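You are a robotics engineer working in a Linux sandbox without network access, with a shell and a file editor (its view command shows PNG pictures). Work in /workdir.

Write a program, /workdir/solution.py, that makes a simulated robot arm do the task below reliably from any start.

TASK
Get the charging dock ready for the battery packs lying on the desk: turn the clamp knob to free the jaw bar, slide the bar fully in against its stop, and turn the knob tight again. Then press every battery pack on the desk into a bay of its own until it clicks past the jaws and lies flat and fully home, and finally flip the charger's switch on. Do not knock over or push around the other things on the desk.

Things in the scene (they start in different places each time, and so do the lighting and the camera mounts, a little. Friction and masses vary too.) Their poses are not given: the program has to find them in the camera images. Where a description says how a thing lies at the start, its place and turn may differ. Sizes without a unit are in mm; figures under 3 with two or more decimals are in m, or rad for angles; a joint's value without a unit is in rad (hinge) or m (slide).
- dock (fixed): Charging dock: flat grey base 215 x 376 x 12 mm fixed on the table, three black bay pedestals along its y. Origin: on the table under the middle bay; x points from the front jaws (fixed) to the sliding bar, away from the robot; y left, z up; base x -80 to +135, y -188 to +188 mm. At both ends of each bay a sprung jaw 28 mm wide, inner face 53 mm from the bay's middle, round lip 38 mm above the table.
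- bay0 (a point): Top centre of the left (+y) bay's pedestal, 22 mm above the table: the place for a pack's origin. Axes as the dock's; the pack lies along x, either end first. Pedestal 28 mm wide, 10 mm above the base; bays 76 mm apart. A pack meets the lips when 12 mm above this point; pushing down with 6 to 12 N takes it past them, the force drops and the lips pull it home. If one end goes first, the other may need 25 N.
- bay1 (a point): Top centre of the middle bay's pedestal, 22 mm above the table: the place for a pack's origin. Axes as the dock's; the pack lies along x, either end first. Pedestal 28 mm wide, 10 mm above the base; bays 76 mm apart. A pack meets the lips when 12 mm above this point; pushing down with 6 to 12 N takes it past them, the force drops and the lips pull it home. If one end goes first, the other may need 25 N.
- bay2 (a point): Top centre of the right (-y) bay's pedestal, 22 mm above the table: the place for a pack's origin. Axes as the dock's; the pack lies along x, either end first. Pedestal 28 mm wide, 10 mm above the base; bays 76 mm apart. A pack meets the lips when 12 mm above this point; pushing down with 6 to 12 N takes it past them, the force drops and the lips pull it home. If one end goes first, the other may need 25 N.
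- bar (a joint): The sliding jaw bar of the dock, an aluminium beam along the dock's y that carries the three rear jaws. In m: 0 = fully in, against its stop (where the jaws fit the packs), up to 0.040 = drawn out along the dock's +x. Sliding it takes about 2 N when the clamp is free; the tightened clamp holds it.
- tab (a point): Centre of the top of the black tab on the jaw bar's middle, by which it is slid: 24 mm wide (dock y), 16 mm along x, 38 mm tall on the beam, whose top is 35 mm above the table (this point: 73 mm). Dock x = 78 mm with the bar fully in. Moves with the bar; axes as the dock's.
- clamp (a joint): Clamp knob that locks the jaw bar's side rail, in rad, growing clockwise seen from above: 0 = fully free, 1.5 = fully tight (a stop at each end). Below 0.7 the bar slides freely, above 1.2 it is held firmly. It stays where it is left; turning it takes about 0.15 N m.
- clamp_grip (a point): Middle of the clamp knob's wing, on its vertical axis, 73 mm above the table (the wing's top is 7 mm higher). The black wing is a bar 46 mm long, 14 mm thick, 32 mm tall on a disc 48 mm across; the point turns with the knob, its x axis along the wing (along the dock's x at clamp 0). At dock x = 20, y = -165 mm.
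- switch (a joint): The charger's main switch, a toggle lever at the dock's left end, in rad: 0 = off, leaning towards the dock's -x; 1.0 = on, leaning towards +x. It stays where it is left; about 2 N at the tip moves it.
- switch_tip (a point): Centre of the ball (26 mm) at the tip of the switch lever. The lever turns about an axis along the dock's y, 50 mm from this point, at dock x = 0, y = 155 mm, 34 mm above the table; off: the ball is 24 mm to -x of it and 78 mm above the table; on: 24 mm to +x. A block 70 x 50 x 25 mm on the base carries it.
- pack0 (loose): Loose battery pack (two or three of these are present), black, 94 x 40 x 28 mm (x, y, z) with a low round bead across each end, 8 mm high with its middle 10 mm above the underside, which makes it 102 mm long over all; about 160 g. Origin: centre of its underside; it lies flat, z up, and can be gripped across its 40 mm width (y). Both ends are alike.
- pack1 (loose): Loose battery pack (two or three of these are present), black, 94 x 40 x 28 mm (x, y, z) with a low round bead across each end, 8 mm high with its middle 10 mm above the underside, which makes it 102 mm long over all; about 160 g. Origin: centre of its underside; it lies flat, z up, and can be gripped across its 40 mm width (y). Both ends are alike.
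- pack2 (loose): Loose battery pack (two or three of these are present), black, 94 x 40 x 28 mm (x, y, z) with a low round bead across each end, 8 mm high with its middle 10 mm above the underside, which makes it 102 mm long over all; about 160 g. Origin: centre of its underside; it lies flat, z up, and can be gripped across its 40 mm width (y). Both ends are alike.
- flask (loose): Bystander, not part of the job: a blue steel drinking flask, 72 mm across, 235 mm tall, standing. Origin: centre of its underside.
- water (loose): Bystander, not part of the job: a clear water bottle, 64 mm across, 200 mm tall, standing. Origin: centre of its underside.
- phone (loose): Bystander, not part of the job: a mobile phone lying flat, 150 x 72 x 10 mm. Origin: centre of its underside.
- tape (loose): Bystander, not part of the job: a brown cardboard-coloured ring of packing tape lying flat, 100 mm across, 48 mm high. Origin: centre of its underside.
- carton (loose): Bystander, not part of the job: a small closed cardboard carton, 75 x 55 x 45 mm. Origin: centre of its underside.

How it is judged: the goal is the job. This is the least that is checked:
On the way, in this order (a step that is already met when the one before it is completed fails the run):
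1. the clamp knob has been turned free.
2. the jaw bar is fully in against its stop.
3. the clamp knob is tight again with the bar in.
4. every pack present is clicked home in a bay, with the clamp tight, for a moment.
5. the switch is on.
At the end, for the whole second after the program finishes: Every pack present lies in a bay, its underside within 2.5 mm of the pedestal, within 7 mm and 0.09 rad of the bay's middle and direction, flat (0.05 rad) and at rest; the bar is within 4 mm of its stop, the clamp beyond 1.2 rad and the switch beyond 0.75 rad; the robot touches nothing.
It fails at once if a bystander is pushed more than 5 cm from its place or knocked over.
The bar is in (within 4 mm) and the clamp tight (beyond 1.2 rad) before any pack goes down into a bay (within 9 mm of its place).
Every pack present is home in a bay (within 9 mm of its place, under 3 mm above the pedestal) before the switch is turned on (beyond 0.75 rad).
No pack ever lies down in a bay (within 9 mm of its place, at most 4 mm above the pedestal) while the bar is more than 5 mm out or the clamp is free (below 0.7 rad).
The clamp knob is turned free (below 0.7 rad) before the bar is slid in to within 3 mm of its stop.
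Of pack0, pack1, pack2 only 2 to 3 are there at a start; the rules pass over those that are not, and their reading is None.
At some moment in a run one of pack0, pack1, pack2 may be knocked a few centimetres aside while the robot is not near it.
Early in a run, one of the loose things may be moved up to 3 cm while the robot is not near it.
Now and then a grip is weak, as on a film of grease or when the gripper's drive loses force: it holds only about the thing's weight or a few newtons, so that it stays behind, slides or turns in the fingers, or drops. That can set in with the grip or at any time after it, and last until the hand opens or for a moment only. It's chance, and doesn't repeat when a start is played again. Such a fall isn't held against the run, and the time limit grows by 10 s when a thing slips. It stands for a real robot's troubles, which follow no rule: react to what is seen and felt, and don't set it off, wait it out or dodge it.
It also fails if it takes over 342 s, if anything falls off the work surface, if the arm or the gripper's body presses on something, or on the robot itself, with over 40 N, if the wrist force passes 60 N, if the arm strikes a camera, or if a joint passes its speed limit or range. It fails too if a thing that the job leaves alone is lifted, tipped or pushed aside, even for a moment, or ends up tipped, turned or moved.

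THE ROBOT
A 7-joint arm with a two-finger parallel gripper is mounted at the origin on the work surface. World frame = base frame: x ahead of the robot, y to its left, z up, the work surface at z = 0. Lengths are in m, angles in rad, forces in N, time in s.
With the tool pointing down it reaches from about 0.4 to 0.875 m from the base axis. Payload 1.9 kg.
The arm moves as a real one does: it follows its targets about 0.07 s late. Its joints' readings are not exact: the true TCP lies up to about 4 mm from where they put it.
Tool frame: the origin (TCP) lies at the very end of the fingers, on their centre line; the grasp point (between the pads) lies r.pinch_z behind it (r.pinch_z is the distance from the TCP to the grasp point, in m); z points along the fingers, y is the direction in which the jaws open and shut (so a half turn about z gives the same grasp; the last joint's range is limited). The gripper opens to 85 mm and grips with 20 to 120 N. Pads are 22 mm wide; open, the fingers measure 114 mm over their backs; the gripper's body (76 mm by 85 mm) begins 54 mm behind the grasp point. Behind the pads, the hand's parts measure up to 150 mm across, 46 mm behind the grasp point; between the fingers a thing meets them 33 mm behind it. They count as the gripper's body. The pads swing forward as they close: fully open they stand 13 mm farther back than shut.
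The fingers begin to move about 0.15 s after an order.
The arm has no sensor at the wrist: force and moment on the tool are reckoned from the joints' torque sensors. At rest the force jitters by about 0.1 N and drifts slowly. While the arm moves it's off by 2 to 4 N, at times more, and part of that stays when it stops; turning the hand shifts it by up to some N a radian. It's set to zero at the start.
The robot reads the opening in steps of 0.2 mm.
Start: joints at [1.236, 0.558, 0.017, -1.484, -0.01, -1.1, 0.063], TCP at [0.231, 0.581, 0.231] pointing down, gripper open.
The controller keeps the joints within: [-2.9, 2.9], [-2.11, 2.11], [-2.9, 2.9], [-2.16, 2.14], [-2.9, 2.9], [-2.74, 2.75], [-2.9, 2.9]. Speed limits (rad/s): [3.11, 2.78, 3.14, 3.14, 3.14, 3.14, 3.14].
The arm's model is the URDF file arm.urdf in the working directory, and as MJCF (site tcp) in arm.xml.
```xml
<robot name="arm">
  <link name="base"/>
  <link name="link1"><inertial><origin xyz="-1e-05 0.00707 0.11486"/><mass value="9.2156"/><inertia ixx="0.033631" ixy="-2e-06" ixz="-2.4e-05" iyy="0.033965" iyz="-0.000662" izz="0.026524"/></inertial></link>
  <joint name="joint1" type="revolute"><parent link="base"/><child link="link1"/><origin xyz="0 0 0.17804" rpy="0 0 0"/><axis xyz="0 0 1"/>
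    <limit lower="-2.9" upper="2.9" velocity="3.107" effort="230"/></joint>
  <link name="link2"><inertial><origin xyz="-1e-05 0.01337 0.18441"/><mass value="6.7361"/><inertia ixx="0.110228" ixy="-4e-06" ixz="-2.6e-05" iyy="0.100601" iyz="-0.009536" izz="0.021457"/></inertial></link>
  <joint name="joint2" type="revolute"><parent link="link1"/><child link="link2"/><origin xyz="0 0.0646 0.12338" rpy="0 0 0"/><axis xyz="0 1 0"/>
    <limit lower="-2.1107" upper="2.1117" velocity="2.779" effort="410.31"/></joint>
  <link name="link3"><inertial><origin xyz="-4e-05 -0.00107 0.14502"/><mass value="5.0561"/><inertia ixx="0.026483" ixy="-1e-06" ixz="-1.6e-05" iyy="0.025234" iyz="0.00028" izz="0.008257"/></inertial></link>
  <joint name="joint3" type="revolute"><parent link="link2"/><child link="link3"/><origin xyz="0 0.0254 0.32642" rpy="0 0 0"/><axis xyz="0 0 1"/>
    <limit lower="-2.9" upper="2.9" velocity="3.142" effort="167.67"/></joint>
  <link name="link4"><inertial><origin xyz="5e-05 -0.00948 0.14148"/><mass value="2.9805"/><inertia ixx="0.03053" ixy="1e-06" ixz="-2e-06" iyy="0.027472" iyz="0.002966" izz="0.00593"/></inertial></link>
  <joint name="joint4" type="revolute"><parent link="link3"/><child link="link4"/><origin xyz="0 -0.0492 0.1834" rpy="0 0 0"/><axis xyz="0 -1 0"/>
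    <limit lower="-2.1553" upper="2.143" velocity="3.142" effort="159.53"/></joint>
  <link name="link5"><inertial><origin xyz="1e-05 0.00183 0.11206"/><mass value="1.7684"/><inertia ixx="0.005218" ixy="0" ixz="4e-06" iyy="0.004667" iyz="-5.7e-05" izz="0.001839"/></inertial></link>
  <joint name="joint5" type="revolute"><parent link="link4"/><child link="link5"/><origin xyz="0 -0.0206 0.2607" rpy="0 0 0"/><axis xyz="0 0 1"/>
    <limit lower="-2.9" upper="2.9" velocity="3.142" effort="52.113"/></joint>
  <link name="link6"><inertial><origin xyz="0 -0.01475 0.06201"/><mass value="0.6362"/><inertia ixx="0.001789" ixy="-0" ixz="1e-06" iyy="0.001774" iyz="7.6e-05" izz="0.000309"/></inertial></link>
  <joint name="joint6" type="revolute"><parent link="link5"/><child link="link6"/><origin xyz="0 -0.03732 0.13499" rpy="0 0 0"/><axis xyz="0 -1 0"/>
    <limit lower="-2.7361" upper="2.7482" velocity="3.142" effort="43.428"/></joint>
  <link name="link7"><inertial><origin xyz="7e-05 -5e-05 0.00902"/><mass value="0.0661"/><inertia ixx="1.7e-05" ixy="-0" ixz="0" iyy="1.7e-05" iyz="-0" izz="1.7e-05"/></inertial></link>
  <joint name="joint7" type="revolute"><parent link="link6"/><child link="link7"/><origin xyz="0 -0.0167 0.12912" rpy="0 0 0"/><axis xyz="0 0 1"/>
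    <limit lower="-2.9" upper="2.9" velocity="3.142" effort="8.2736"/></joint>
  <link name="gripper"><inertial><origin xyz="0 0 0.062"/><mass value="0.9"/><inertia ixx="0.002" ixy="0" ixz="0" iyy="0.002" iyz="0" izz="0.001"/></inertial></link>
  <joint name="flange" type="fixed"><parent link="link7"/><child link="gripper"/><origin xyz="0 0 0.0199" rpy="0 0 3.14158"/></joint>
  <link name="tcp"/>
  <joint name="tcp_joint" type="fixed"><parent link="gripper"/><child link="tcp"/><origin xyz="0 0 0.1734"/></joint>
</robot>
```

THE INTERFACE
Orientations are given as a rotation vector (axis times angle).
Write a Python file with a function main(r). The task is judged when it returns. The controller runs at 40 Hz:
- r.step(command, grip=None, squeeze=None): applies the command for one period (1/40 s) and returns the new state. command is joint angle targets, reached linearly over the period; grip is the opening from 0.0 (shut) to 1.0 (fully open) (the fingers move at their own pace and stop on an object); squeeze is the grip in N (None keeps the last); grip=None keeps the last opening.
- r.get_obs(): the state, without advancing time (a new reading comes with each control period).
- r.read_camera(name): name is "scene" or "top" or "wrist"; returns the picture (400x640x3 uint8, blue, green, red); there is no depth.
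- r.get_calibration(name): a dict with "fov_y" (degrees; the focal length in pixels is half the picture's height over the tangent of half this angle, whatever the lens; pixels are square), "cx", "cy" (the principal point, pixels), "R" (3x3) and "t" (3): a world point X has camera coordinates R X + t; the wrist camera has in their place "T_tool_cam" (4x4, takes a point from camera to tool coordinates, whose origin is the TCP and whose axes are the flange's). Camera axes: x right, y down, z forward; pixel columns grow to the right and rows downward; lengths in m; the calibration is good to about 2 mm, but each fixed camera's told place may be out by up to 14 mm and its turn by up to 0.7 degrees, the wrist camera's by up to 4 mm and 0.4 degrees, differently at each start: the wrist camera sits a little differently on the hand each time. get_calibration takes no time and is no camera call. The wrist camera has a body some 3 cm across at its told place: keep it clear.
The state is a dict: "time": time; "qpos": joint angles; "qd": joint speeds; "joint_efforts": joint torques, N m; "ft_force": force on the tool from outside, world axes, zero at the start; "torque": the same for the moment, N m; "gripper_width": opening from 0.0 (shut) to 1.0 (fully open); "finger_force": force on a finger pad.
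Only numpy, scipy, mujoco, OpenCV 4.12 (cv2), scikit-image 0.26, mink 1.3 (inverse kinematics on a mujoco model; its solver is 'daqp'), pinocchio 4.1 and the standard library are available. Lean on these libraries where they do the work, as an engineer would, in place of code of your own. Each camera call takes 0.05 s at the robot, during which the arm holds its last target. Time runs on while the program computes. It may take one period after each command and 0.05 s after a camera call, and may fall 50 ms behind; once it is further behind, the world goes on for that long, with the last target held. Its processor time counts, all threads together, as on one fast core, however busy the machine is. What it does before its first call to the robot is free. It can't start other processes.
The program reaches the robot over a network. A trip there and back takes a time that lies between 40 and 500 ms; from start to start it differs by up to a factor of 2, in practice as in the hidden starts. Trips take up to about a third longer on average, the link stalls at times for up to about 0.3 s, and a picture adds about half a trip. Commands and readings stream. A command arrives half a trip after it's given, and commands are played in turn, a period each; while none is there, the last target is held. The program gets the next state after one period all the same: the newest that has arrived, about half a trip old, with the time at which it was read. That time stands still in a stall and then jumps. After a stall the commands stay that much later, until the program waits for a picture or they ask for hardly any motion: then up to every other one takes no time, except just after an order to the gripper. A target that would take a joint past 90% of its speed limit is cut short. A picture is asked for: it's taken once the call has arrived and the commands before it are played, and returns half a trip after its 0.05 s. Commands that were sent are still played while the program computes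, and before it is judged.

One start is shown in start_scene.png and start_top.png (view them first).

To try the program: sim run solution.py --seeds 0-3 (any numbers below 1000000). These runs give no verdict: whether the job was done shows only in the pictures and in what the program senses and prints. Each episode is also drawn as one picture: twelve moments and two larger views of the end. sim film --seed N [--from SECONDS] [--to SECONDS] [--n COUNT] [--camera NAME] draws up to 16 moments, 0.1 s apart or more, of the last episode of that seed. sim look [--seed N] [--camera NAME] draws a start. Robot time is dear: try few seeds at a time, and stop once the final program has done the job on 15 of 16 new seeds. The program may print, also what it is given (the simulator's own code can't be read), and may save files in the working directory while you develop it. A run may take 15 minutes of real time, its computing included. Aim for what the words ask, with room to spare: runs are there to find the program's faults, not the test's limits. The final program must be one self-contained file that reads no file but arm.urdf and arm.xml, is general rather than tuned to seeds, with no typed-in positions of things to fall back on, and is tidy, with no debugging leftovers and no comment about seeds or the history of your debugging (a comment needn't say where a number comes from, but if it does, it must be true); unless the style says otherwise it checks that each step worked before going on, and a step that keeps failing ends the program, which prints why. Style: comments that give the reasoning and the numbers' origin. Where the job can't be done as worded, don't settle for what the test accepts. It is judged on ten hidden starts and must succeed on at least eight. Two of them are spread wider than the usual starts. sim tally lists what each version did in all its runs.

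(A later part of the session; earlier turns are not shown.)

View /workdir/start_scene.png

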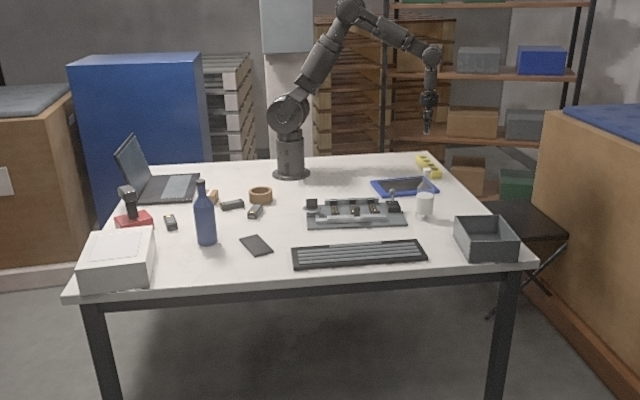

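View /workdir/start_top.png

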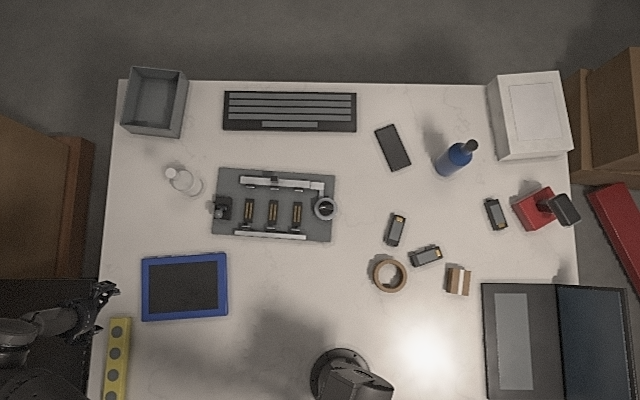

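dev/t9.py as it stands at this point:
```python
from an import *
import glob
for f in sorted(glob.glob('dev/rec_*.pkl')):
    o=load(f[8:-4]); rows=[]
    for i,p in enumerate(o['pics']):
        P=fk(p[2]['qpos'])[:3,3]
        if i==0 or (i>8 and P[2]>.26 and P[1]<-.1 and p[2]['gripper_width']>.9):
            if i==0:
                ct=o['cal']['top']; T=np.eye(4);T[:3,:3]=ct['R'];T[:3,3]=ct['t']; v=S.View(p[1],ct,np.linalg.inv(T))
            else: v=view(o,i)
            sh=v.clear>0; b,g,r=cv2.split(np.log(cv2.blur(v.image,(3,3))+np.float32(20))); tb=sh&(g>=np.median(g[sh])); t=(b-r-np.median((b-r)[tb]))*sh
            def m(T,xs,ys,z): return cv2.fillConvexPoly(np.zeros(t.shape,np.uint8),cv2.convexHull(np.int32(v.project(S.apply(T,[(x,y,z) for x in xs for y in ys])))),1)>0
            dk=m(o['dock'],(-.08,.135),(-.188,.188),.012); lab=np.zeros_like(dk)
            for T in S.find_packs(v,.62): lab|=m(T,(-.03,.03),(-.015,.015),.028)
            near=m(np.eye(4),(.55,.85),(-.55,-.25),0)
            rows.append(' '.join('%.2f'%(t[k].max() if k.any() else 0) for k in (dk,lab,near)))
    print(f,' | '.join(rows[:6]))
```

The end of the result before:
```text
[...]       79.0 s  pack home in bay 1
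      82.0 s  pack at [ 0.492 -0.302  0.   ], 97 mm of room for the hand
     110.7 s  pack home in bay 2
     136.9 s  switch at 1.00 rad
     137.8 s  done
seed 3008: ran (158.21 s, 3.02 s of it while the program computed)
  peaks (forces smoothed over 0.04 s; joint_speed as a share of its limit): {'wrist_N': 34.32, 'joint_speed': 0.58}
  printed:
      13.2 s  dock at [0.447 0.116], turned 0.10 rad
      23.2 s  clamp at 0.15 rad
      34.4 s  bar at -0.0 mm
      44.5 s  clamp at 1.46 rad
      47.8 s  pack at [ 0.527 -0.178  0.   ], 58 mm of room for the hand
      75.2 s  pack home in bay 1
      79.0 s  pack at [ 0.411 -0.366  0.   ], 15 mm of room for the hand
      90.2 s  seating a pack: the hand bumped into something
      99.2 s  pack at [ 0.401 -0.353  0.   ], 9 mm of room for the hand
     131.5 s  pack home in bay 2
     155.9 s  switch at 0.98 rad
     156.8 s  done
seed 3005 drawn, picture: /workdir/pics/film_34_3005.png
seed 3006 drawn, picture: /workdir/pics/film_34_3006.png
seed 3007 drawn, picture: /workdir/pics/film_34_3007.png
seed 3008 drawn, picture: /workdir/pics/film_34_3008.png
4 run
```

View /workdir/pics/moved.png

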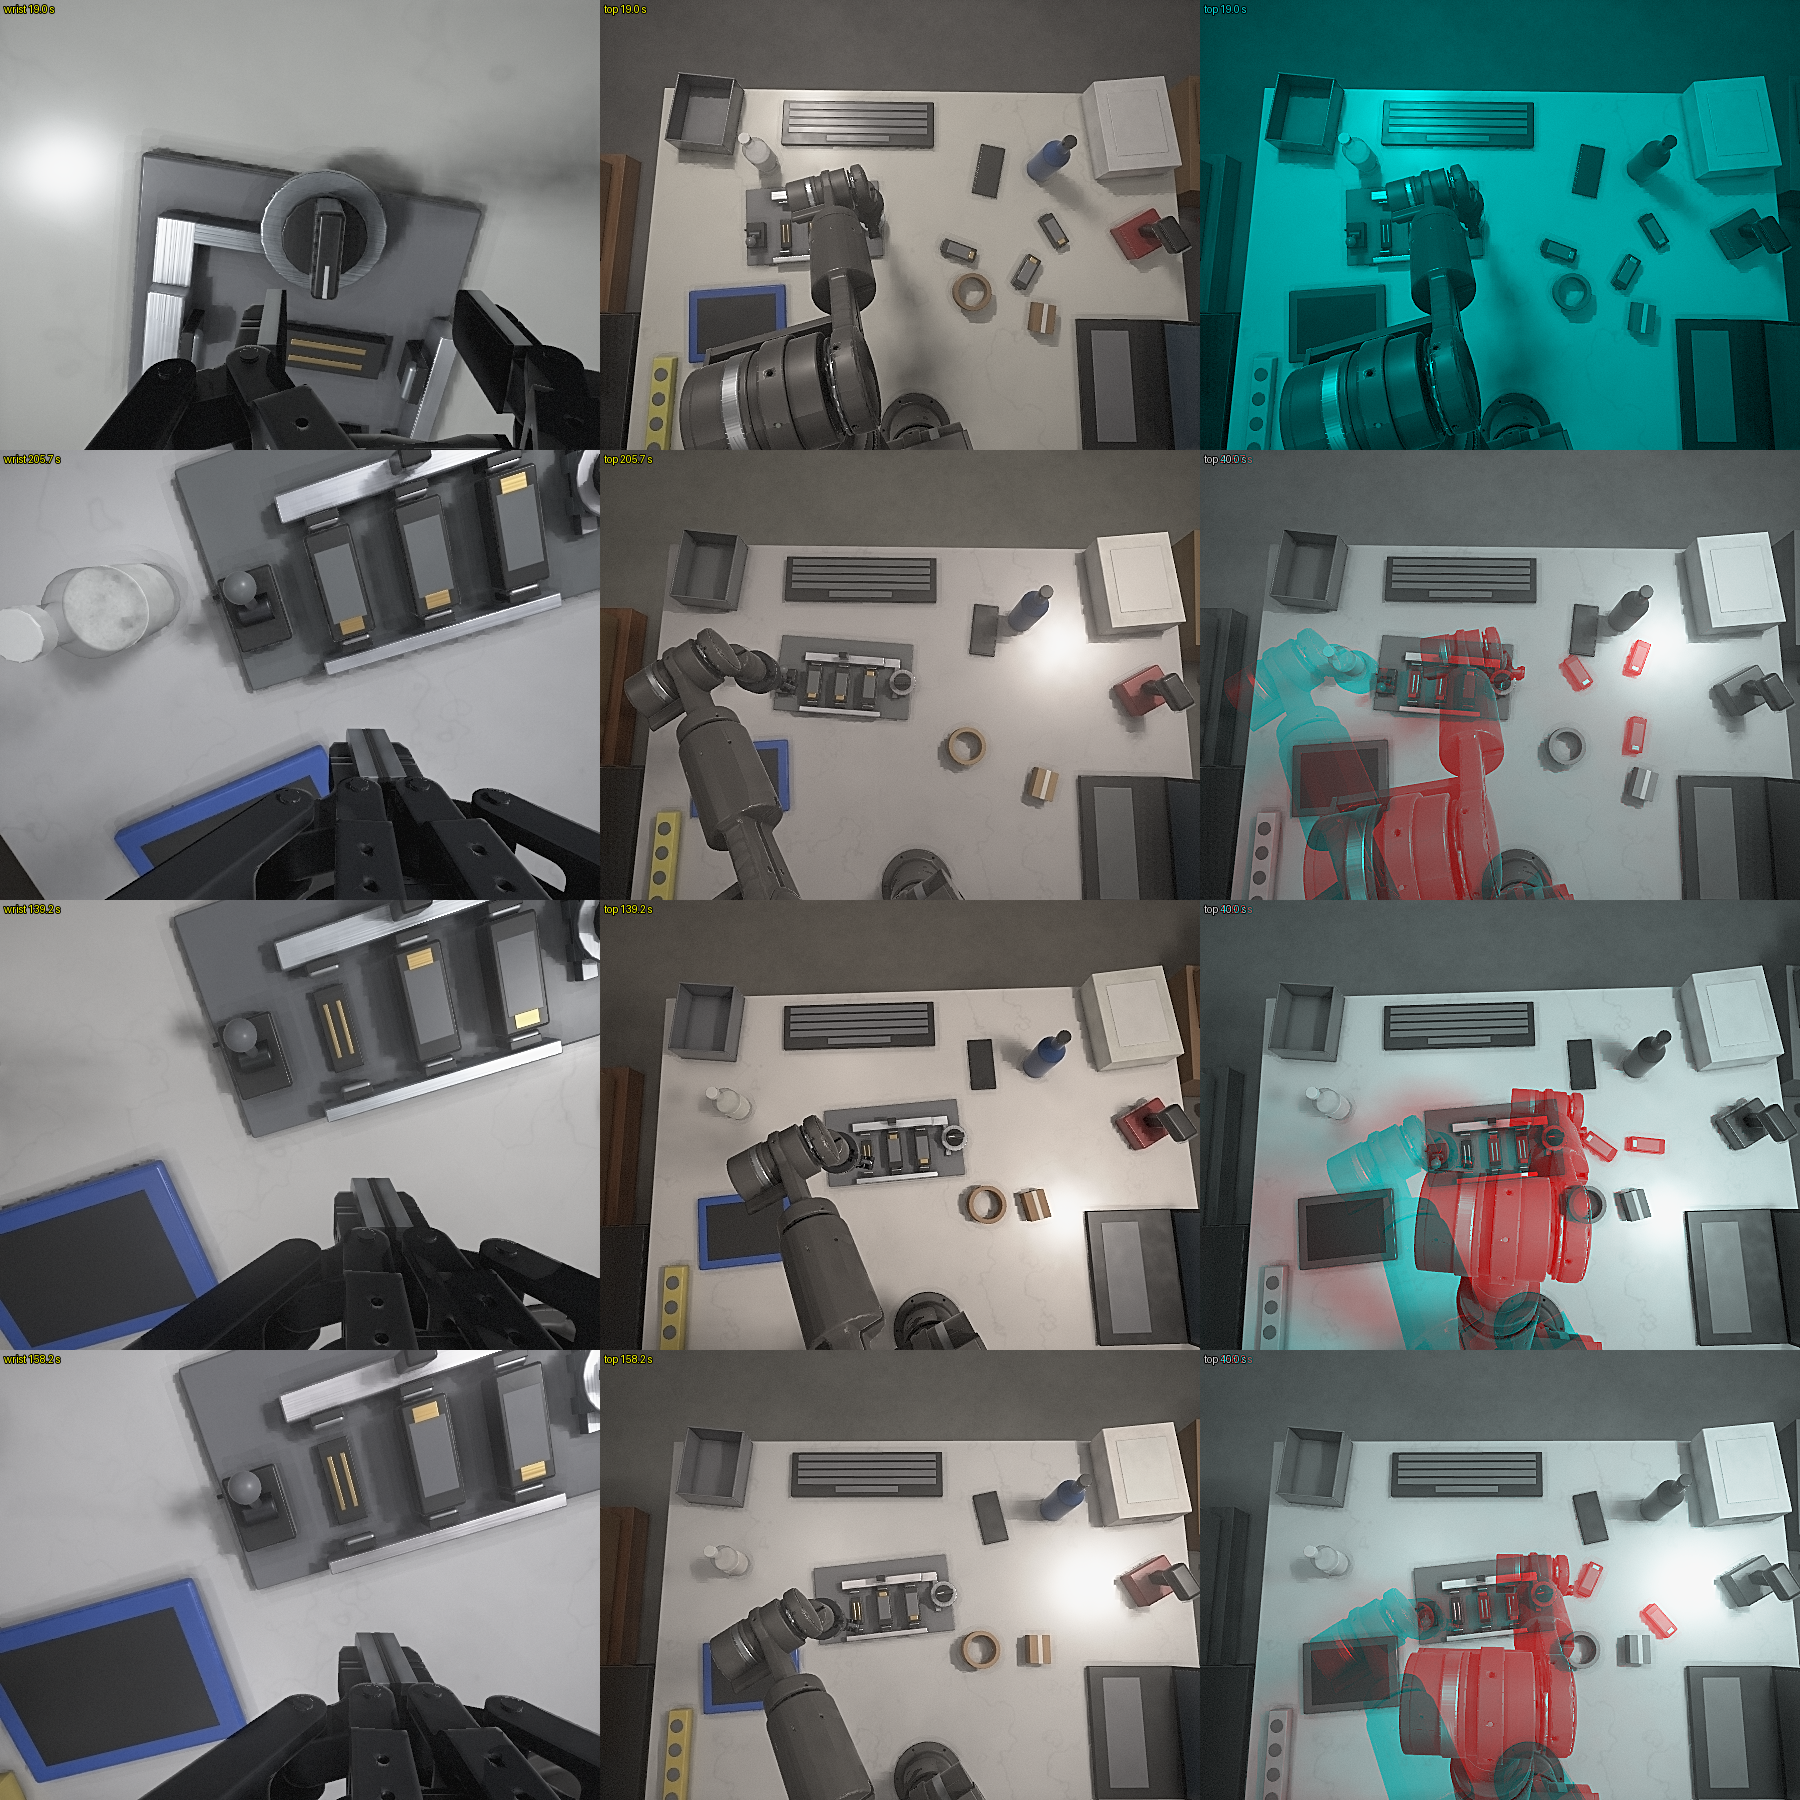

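```bash
cd /workdir && cat dev/rec.py dev/an.py; ls dev dev/* | head -80; sim film --seed 3008 --from 79 --to 92 --n 12 --camera wrist
```

```text
# development wrapper: runs solution.py and records what it senses
import pickle, numpy as np, traceback, time
ns={}; exec(compile(open('solution.py').read(),'solution.py','exec'),ns)
np.set_printoptions(suppress=True,linewidth=170)
class Rec:
    def __init__(s,r): s.r=r; s.log=[]; s.pics=[]
    def __getattr__(s,n): return getattr(s.r,n)
    def step(s,q,**k):
        o=s.r.step(q,**k); s.log.append((np.array(q),k,o)); return o
    def read_camera(s,n):
        im=s.r.read_camera(n); s.pics.append((n,im,s.r.get_obs())); return im
def main(r):
    R=Rec(r); job=ns['Job'](R)
    try: job.run()
    except BaseException: print(traceback.format_exc()[-900:])
    name='dev/rec_%d.pkl'%(abs(r.get_calibration('top')['t'][0])*1e7%10000); print(name)
    pickle.dump(dict(log=R.log,pics=R.pics,cal={n:r.get_calibration(n) for n in('top','wrist')},dock=job.dock,mount=job.arm.mount),open(name,'wb'))
import sys,pickle,numpy as np,cv2; sys.path[:0]=['dev','.']
from survey import fk
import solution as S
np.set_printoptions(precision=1,suppress=True,linewidth=170)
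def load(n): return pickle.load(open(f'dev/rec_{n}.pkl','rb'))
def trace(o,a,b,k=3):
    D=np.linalg.inv(o['dock'])
    for q,g,s in [l for l in o['log'] if a<=l[2]['time']<=b][::k]:
        c=S.coords(D@fk(q)@S.DOWN); m=S.coords(D@fk(s['qpos'])@S.DOWN)
        print(f"{s['time']:.2f}",c[:3]*1e3,m[:3]*1e3,f"{m[3]:.2f}",D[:3,:3]@s['ft_force'],f"Mz {s['torque'][2]:.2f} w {s['gripper_width']*85:.1f} ff {s['finger_force']:.0f}")
def sheet(o,idx,fn='/tmp/m0.png',w=3):
    im=[cv2.putText(o['pics'][i][1].copy(),f"{i} {o['pics'][i][2]['time']:.1f}",(5,20),0,.7,(0,0,255),2) for i in idx]
    while len(im)%w: im.append(im[0]*0)
    cv2.imwrite(fn,np.vstack([np.hstack(im[i:i+w]) for i in range(0,len(im),w)]))
def view(o,i):
    n,im,s=o['pics'][i]; T=fk(s['qpos']); v=S.View(im,o['cal']['wrist'],T@o['mount']); v.hide_hand(T,s['gripper_width']*.085); return v
dev/a_head.py
dev/an.py
dev/b_tail.py
dev/ba.py
dev/drop.py
dev/drop2.py
dev/ed.py
dev/moved.py
dev/ortho.py
dev/p0.py
dev/rec.py
dev/rec_1808.pkl
dev/rec_2921.pkl
dev/rec_5035.pkl
dev/rec_5185.pkl
dev/rec_5312.pkl
dev/rec_5542.pkl
dev/rec_5970.pkl
dev/rec_6308.pkl
dev/rec_6551.pkl
dev/rec_7105.pkl
dev/rec_7955.pkl
dev/survey.py
dev/survey1.pkl
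dev/t1.py
dev/t2.py
dev/t3.py
dev/t4.py
dev/t5.py
dev/t6.py
dev/t7.py
dev/t8.py
dev/t9.py
dev/v1.py
dev/v2.py
dev/v3.py

dev:
a_head.py
an.py
b_tail.py
ba.py
drop.py
drop2.py
ed.py
moved.py
ortho.py
p0.py
rec.py
rec_1808.pkl
rec_2921.pkl
rec_5035.pkl
rec_5185.pkl
rec_5312.pkl
rec_5542.pkl
rec_5970.pkl
rec_6308.pkl
rec_6551.pkl
rec_7105.pkl
rec_7955.pkl
survey.py
survey1.pkl
t1.py
t2.py
t3.py
t4.py
t5.py
t6.py
t7.py
t8.py
t9.py
tops
v1.py
v2.py
v3.py

dev/tops:
0.png
1.png
10.png
picture: /workdir/pics/part_13_3008.png
```

View /workdir/pics/part_13_3008.png

```bash
cd /workdir && sim run dev/rec.py --seeds 3005
```

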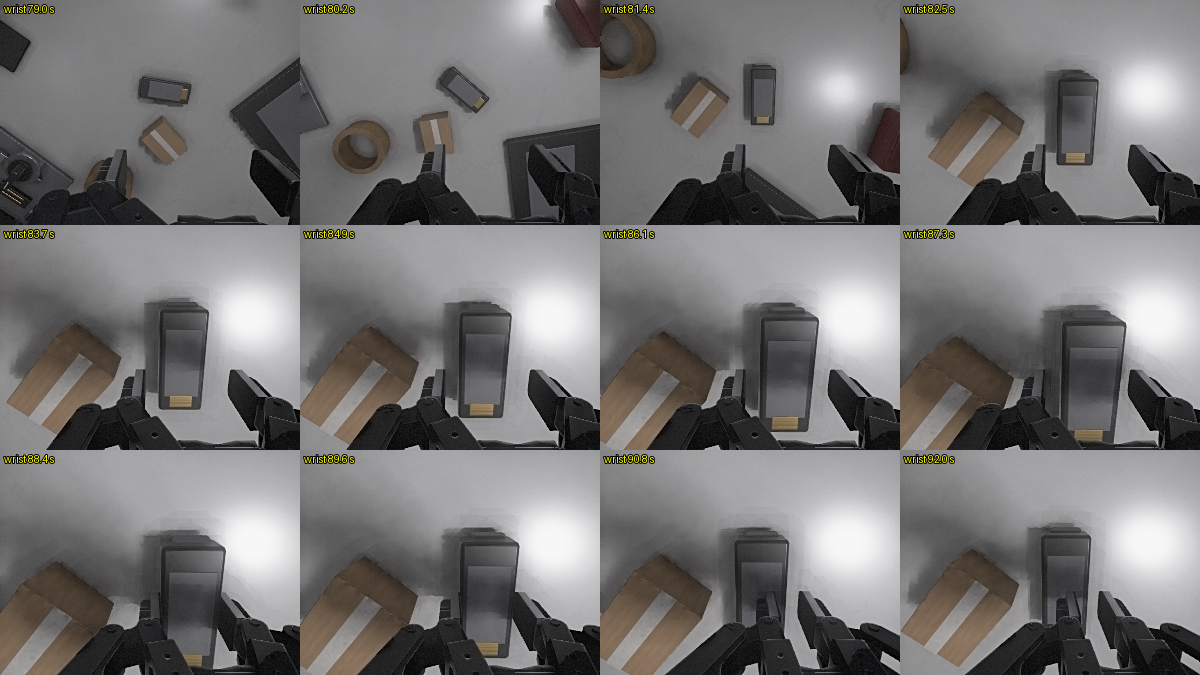

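```text
seed 3005: ran (18.77 s, 0.88 s of it while the program computed)
  peaks (forces smoothed over 0.04 s; joint_speed as a share of its limit): {'wrist_N': 1.53, 'joint_speed': 0.58}
  printed:
      12.8 s  dock at [0.508 0.282], turned 0.08 rad
      15.3 s  freeing the clamp: the wrist camera does not make out the knob
      16.0 s  freeing the clamp: the wrist camera does not make out the knob
      16.7 s  freeing the clamp: the wrist camera does not make out the knob
      17.4 s  freeing the clamp: the wrist camera does not make out the knob
    Traceback (most recent call last):
      File "/workdir/dev/rec.py", line 14, in main
        try: job.run()
             ~~~~~~~^^
      File "solution.py", line 1010, in run
        self.attempt("freeing the clamp", lambda: self.turn_knob(0.1))
        ~~~~~~~~~~~~^^^^^^^^^^^^^^^^^^^^^^^^^^^^^^^^^^^^^^^^^^^^^^^^^^
      File "solution.py", line 975, in attempt
        raise Failure(f"{what} went wrong {tries} times")
    Failure: freeing the clamp went wrong 4 times
    
    dev/rec_4765.pkl
seed 3005 drawn, picture: /workdir/pics/film_35_3005.png
1 run
```

```bash
cd /workdir && sim film --seed 3008 --from 88.6 --to 90.8 --n 16 --camera wrist; cat > dev/k.py <<'E'
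exec(open('dev/an.py').read())
import glob
np.set_printoptions(precision=3)
tiles=[]
for f in sorted(glob.glob('dev/rec_*.pkl')):
    o=pickle.load(open(f,'rb')); D=o['dock']
    for i,(n,im,s) in enumerate(o['pics']):
        if n!='wrist' or s['time']>60: continue
        c=S.coords(np.linalg.inv(D)@fk(s['qpos'])@S.DOWN)
        if abs(c[1]+.165)>.01 or abs(c[0]-.02)>.01: continue
        v=view(o,i)
        near=np.linspace(-0.002,0.002,5)
        x,y,a=S.grid(near+S.KNOB_XY[0],near+S.KNOB_XY[1],np.arange(-0.1,1.65,0.05))
        tr=D@S.pose(x,y,0,-a); sc=S.support(v,tr,S.KNOB_EDGES,2); g=tr[sc.argmax()]
        k=S.fit([v],g,S.KNOB_EDGES,np.array([0.002,0.002,1e-5,0.1,1e-5,1e-5]),(3,2))
        E=S.KNOB_EDGES; parts=[E[E['sign']==1],E[E['sign']==0],E[E['sign']==-1]]
        print(f[8:12],i,f"{sc.max():.2f} {S.support(v,k,E)[0]:.2f}",np.array([S.support(v,k,p)[0] for p in parts]),S.coords(np.linalg.inv(D)@g)[[0,1,3]],S.coords(np.linalg.inv(D)@k)[[0,1,3]])
        if '4765' in f and not tiles:
            for T in (g,k):
                uv=S.draw(v,T[None],E)[0][0]; m=uv.mean(0).astype(int)-80
                t=cv2.resize(im[m[1]:m[1]+160,m[0]:m[0]+160],None,fx=5,fy=5,interpolation=cv2.INTER_CUBIC)
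                for p in uv: cv2.circle(t,np.int32((p-m+.5)*5),2,(0,0,255),-1)
                tiles.append(t)
cv2.imwrite('/tmp/m0.png',np.hstack(tiles))
E
python dev/k.py
```

View /tmp/m0.png

View /workdir/pics/part_14_3008.png

```text
picture: /workdir/pics/part_14_3008.png
1808 6 0.89 0.88 [0.85  0.843 0.778] [ 0.02  -0.165 -1.45 ] [ 0.02  -0.165 -1.438]
1808 7 0.89 0.85 [0.853 0.84  0.703] [ 0.021 -0.164 -0.1  ] [ 0.02  -0.164 -0.079]
1808 10 0.90 0.87 [0.847 0.844 0.758] [ 0.02  -0.165 -0.15 ] [ 0.02  -0.165 -0.14 ]
1808 11 0.90 0.86 [0.852 0.766 0.817] [ 0.02  -0.165 -1.55 ] [ 0.02  -0.165 -1.54 ]
2921 6 0.90 0.84 [0.822 0.778 0.77 ] [ 0.021 -0.165 -1.35 ] [ 0.021 -0.165 -1.359]
2921 7 0.89 0.86 [0.783 0.833 0.79 ] [ 0.021 -0.164 -0.1  ] [ 0.021 -0.164 -0.089]
2921 10 0.86 0.86 [0.848 0.723 0.857] [ 0.02  -0.164 -0.1  ] [ 0.02  -0.164 -0.084]
2921 11 0.89 0.86 [0.789 0.843 0.782] [ 0.02  -0.165 -1.55 ] [ 0.02  -0.165 -1.544]
4765 6 0.39 0.30 [0.101 0.536 0.122] [ 0.02  -0.163 -1.45 ] [ 0.02  -0.163 -1.507]
4765 7 0.40 0.33 [0.13  0.553 0.166] [ 0.02  -0.164 -1.45 ] [ 0.02  -0.164 -1.501]
4765 8 0.38 0.33 [0.155 0.541 0.164] [ 0.02  -0.164 -1.45 ] [ 0.02  -0.164 -1.494]
4765 9 0.39 0.33 [0.148 0.563 0.149] [ 0.02  -0.164 -1.45 ] [ 0.02  -0.164 -1.485]
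5035 6 0.88 0.82 [0.787 0.773 0.741] [ 0.021 -0.165 -1.35 ] [ 0.021 -0.165 -1.365]
5035 7 0.89 0.86 [0.839 0.798 0.783] [ 0.021 -0.164 -0.1  ] [ 0.02  -0.164 -0.083]
5035 11 0.86 0.87 [0.82  0.77  0.851] [ 0.02  -0.164 -0.1  ] [ 0.02  -0.164 -0.083]
5035 12 0.89 0.84 [0.802 0.768 0.781] [ 0.021 -0.165 -1.45 ] [ 0.021 -0.165 -1.487]
5185 6 0.92 0.89 [0.822 0.799 0.862] [ 0.021 -0.165 -1.4  ] [ 0.021 -0.165 -1.39 ]
5185 7 0.87 0.82 [0.774 0.745 0.784] [ 0.021 -0.164 -0.1  ] [ 0.02  -0.164 -0.081]
5185 10 0.86 0.82 [0.759 0.682 0.863] [ 0.021 -0.165 -0.1  ] [ 0.02  -0.165 -0.095]
5185 11 0.91 0.89 [0.826 0.82  0.839] [ 0.02  -0.165 -1.5  ] [ 0.02  -0.165 -1.532]
5312 6 0.90 0.84 [0.847 0.753 0.782] [ 0.02  -0.166 -1.45 ] [ 0.02  -0.165 -1.387]
5312 7 0.89 0.85 [0.792 0.858 0.726] [ 0.021 -0.165 -0.15 ] [ 0.021 -0.165 -0.129]
5312 10 0.93 0.89 [0.778 0.86  0.825] [ 0.021 -0.165 -0.15 ] [ 0.021 -0.165 -0.126]
5312 11 0.92 0.87 [0.846 0.831 0.778] [ 0.021 -0.165 -1.5  ] [ 0.021 -0.165 -1.458]
5542 6 0.87 0.84 [0.857 0.753 0.761] [ 0.021 -0.164 -1.3  ] [ 0.021 -0.164 -1.313]
5542 7 0.91 0.89 [0.829 0.831 0.823] [ 0.021 -0.165 -0.15 ] [ 0.021 -0.165 -0.142]
5542 10 0.91 0.87 [0.822 0.763 0.866] [ 0.021 -0.165 -0.15 ] [ 0.021 -0.165 -0.14 ]
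5542 11 0.90 0.79 [0.856 0.639 0.767] [ 0.021 -0.165 -1.5  ] [ 0.021 -0.165 -1.485]
5970 6 0.89 0.85 [0.848 0.79  0.77 ] [ 0.02  -0.166 -1.3  ] [ 0.02  -0.165 -1.316]
5970 7 0.87 0.85 [0.836 0.867 0.688] [ 0.021 -0.165 -0.15 ] [ 0.02  -0.165 -0.125]
5970 10 0.87 0.84 [0.847 0.851 0.681] [ 0.021 -0.165 -0.1  ] [ 0.021 -0.165 -0.114]
5970 11 0.90 0.88 [0.856 0.822 0.797] [ 0.02  -0.165 -1.55 ] [ 0.02  -0.165 -1.503]
6308 6 0.90 0.88 [0.845 0.856 0.78 ] [ 0.02  -0.165 -1.45 ] [ 0.02  -0.165 -1.44 ]
6308 7 0.90 0.87 [0.856 0.835 0.764] [ 0.021 -0.164 -0.1  ] [ 0.02  -0.164 -0.082]
6308 10 0.88 0.87 [0.857 0.788 0.814] [ 0.02  -0.164 -0.1  ] [ 0.02  -0.165 -0.077]
6308 11 0.90 0.84 [0.853 0.786 0.749] [ 0.02  -0.165 -1.5  ] [ 0.02  -0.165 -1.509]
6551 6 0.91 0.91 [0.844 0.903 0.793] [ 0.021 -0.165 -1.3  ] [ 0.021 -0.165 -1.304]
6551 7 0.89 0.87 [0.813 0.804 0.816] [ 0.021 -0.165 -0.15 ] [ 0.021 -0.165 -0.134]
6551 10 0.92 0.90 [0.847 0.797 0.873] [ 0.02  -0.165 -0.15 ] [ 0.02  -0.165 -0.128]
6551 11 0.90 0.88 [0.844 0.897 0.738] [ 0.021 -0.165 -1.45 ] [ 0.021 -0.165 -1.475]
7105 6 0.88 0.84 [0.832 0.849 0.699] [ 0.02  -0.166 -1.5  ] [ 0.02  -0.166 -1.466]
7105 7 0.89 0.87 [0.846 0.844 0.768] [ 0.021 -0.165 -0.15 ] [ 0.021 -0.165 -0.14 ]
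7105 10 0.91 0.87 [0.847 0.826 0.788] [ 0.021 -0.165 -0.15 ] [ 0.021 -0.165 -0.136]
7105 11 0.89 0.83 [0.827 0.843 0.677] [ 0.02  -0.166 -1.55 ] [ 0.02  -0.166 -1.522]
7955 6 0.88 0.87 [0.827 0.818 0.796] [ 0.02  -0.165 -1.4  ] [ 0.02  -0.165 -1.382]
7955 7 0.88 0.85 [0.84  0.802 0.752] [ 0.021 -0.165 -0.15 ] [ 0.02  -0.165 -0.13 ]
7955 10 0.92 0.88 [0.831 0.84  0.787] [ 0.021 -0.165 -0.1  ] [ 0.02  -0.165 -0.13 ]
7955 11 0.89 0.86 [0.857 0.806 0.779] [ 0.021 -0.165 -1.45 ] [ 0.02  -0.165 -1.452]
```

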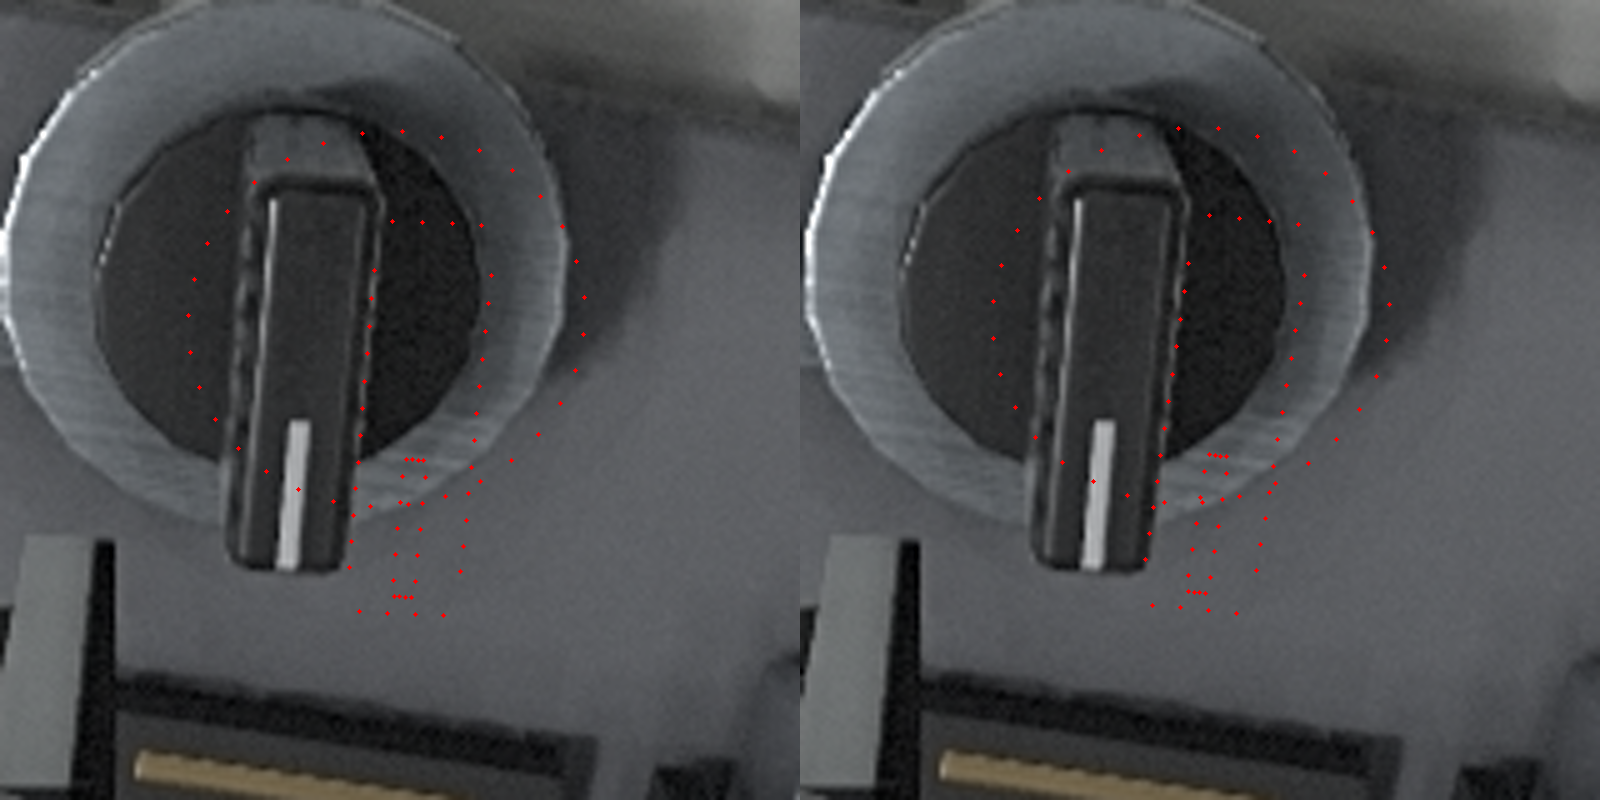

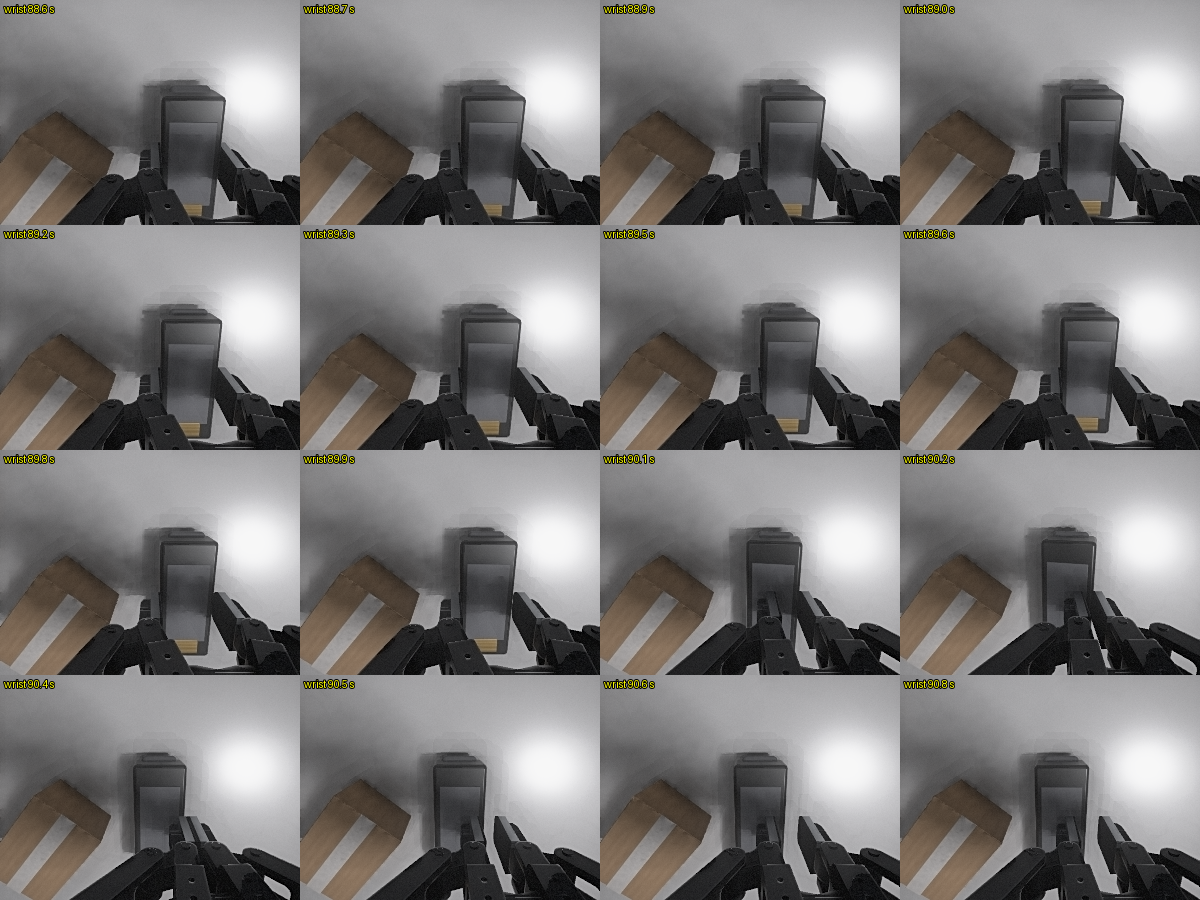

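```bash
cd /workdir && cat > dev/k2.py <<'E'
exec(open('dev/an.py').read())
np.set_printoptions(precision=4)
o=load(4765); D=o['dock']; M0=np.array(o['cal']['wrist']['T_tool_cam'])
print(S.coords(D),S.coords(np.linalg.inv(M0)@o['mount']))
ims=[]
for i in range(1,7):
    v=view(o,i); im=v.image.copy()
    for T,E in((D,S.STRIP_EDGES),(D@S.pose(*S.KNOB_XY,0,-1.45),S.KNOB_EDGES)):
        for p in S.draw(v,T[None],E)[0][0]: cv2.circle(im,np.int32(p+.5),1,(0,0,255),-1)
    cv2.polylines(im,[np.int32(v.project(S.apply(D,[(-.08,-.188,.012),(.135,-.188,.012),(.135,.188,.012),(-.08,.188,.012)])))],1,(0,255,0))
    print(i,S.support(v,D,S.STRIP_EDGES)); ims.append(im)
cv2.imwrite('/tmp/m0.png',np.vstack([np.hstack(ims[:3]),np.hstack(ims[3:])]))
E
python dev/k2.py
```

View /tmp/m0.png

```text
[0.5076 0.2819 0.     0.0808 0.     0.    ] [-0.0003 -0.0018  0.0044  0.0005 -0.0031  0.0003]
1 [0.7585]
2 [0.7219]
3 [0.7407]
4 [0.7223]
5 [0.7337]
6 [0.6554]
```

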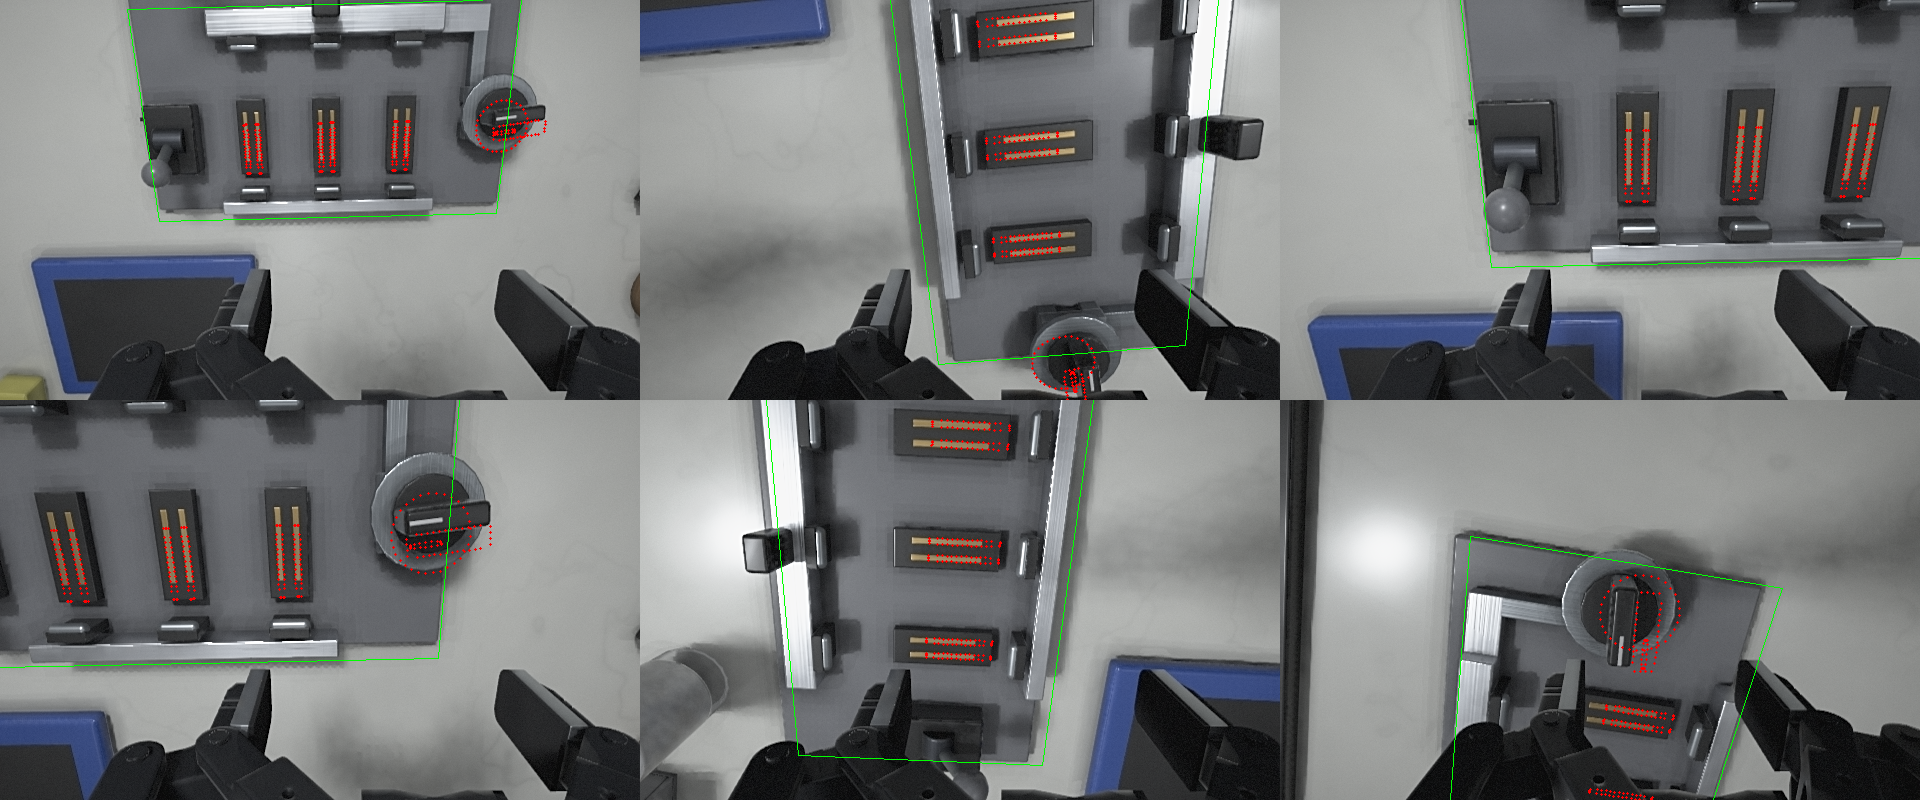

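```bash
cd /workdir && cat > dev/k3.py <<'E'
exec(open('dev/an.py').read())
import glob
np.set_printoptions(precision=3)
for f in sorted(glob.glob('dev/rec_*.pkl')):
    o=pickle.load(open(f,'rb')); D=o['dock']; Di=np.linalg.inv(D)
    c=o['cal']['top']; T=np.eye(4); T[:3,:3],T[:3,3]=c['R'],c['t']
    top=S.View(o['pics'][0][1],c,np.linalg.inv(T))
    r=S.search(top,S.DOCK_LOOK,S.BAY_Z,(S.REACH,0),.42,np.arange(-1.5,1.51,.06),.005)
    o['mount'],M=np.array(o['cal']['wrist']['T_tool_cam']),o['mount']
    v=view(o,1); yaws=S.coords(r)[3]+np.arange(-.1,.11,.02)
    a=S.search(v,S.DOCK_LOOK,S.BAY_Z,r[:2,3],.06,yaws,.002)
    b=S.search(v,S.BAYS_LOOK,S.BAY_Z,r[:2,3],.06,yaws,.002)
    o['mount']=M
    ends=S.STRIP_EDGES[S.STRIP_EDGES['out'][:,0]!=0]
    print(f[8:12],*[S.coords(Di@x)[[0,1,3]] for x in (r,a,b)],np.array([S.support(view(o,i),D,ends)[0] for i in range(1,6)]))
E
python dev/k3.py; ls dev/tops | wc -l; grep -l tops dev/t*.py
```

```text
1808 [-0.001 -0.006  0.003] [-0.003  0.     0.003] [-0.003  0.     0.003] [0.941 0.941 0.941 0.941 0.941]
2921 [ 0.002  0.005 -0.008] [-0.006 -0.    -0.008] [-0.004 -0.001  0.012] [0.941 0.941 0.941 0.941 0.941]
4765 [-0.025 -0.015 -0.021] [-0.023 -0.001 -0.021] [ 0.009 -0.001 -0.001] [0.412 0.348 0.407 0.309 0.435]
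5035 [ 0.002  0.005 -0.008] [-0.006 -0.    -0.008] [-0.004 -0.001  0.012] [0.941 0.941 0.941 0.941 0.941]
5185 [-0.003 -0.002 -0.007] [-0.003 -0.002 -0.007] [-0.001 -0.002  0.013] [0.941 0.941 0.941 0.941 0.941]
5312 [-0.002  0.005 -0.011] [ 0.006 -0.001 -0.011] [ 0.006 -0.001  0.009] [0.941 0.941 0.941 0.941 0.941]
5542 [0.009 0.018 0.002] [-0.001  0.002  0.002] [-0.001  0.002  0.002] [0.941 0.941 0.941 0.941 0.941]
5970 [-0.    -0.004  0.03 ] [ 0.004 -0.002 -0.01 ] [ 0.004 -0.002  0.01 ] [0.941 0.941 0.941 0.935 0.941]
6308 [0.007 0.014 0.012] [0.013 0.002 0.012] [0.001 0.002 0.012] [0.941 0.941 0.941 0.941 0.941]
6551 [ 0.007 -0.006  0.008] [0.003 0.001 0.008] [-0.001  0.001  0.008] [0.941 0.941 0.941 0.941 0.941]
7105 [ 0.004 -0.001  0.053] [-0.002 -0.001  0.013] [-0.004 -0.    -0.007] [0.941 0.941 0.941 0.941 0.941]
7955 [0.011 0.002 0.017] [-0.001 -0.    -0.003] [-0.003 -0.     0.017] [0.941 0.941 0.941 0.941 0.941]
48
dev/t2.py
dev/t3.py
dev/t8.py
```

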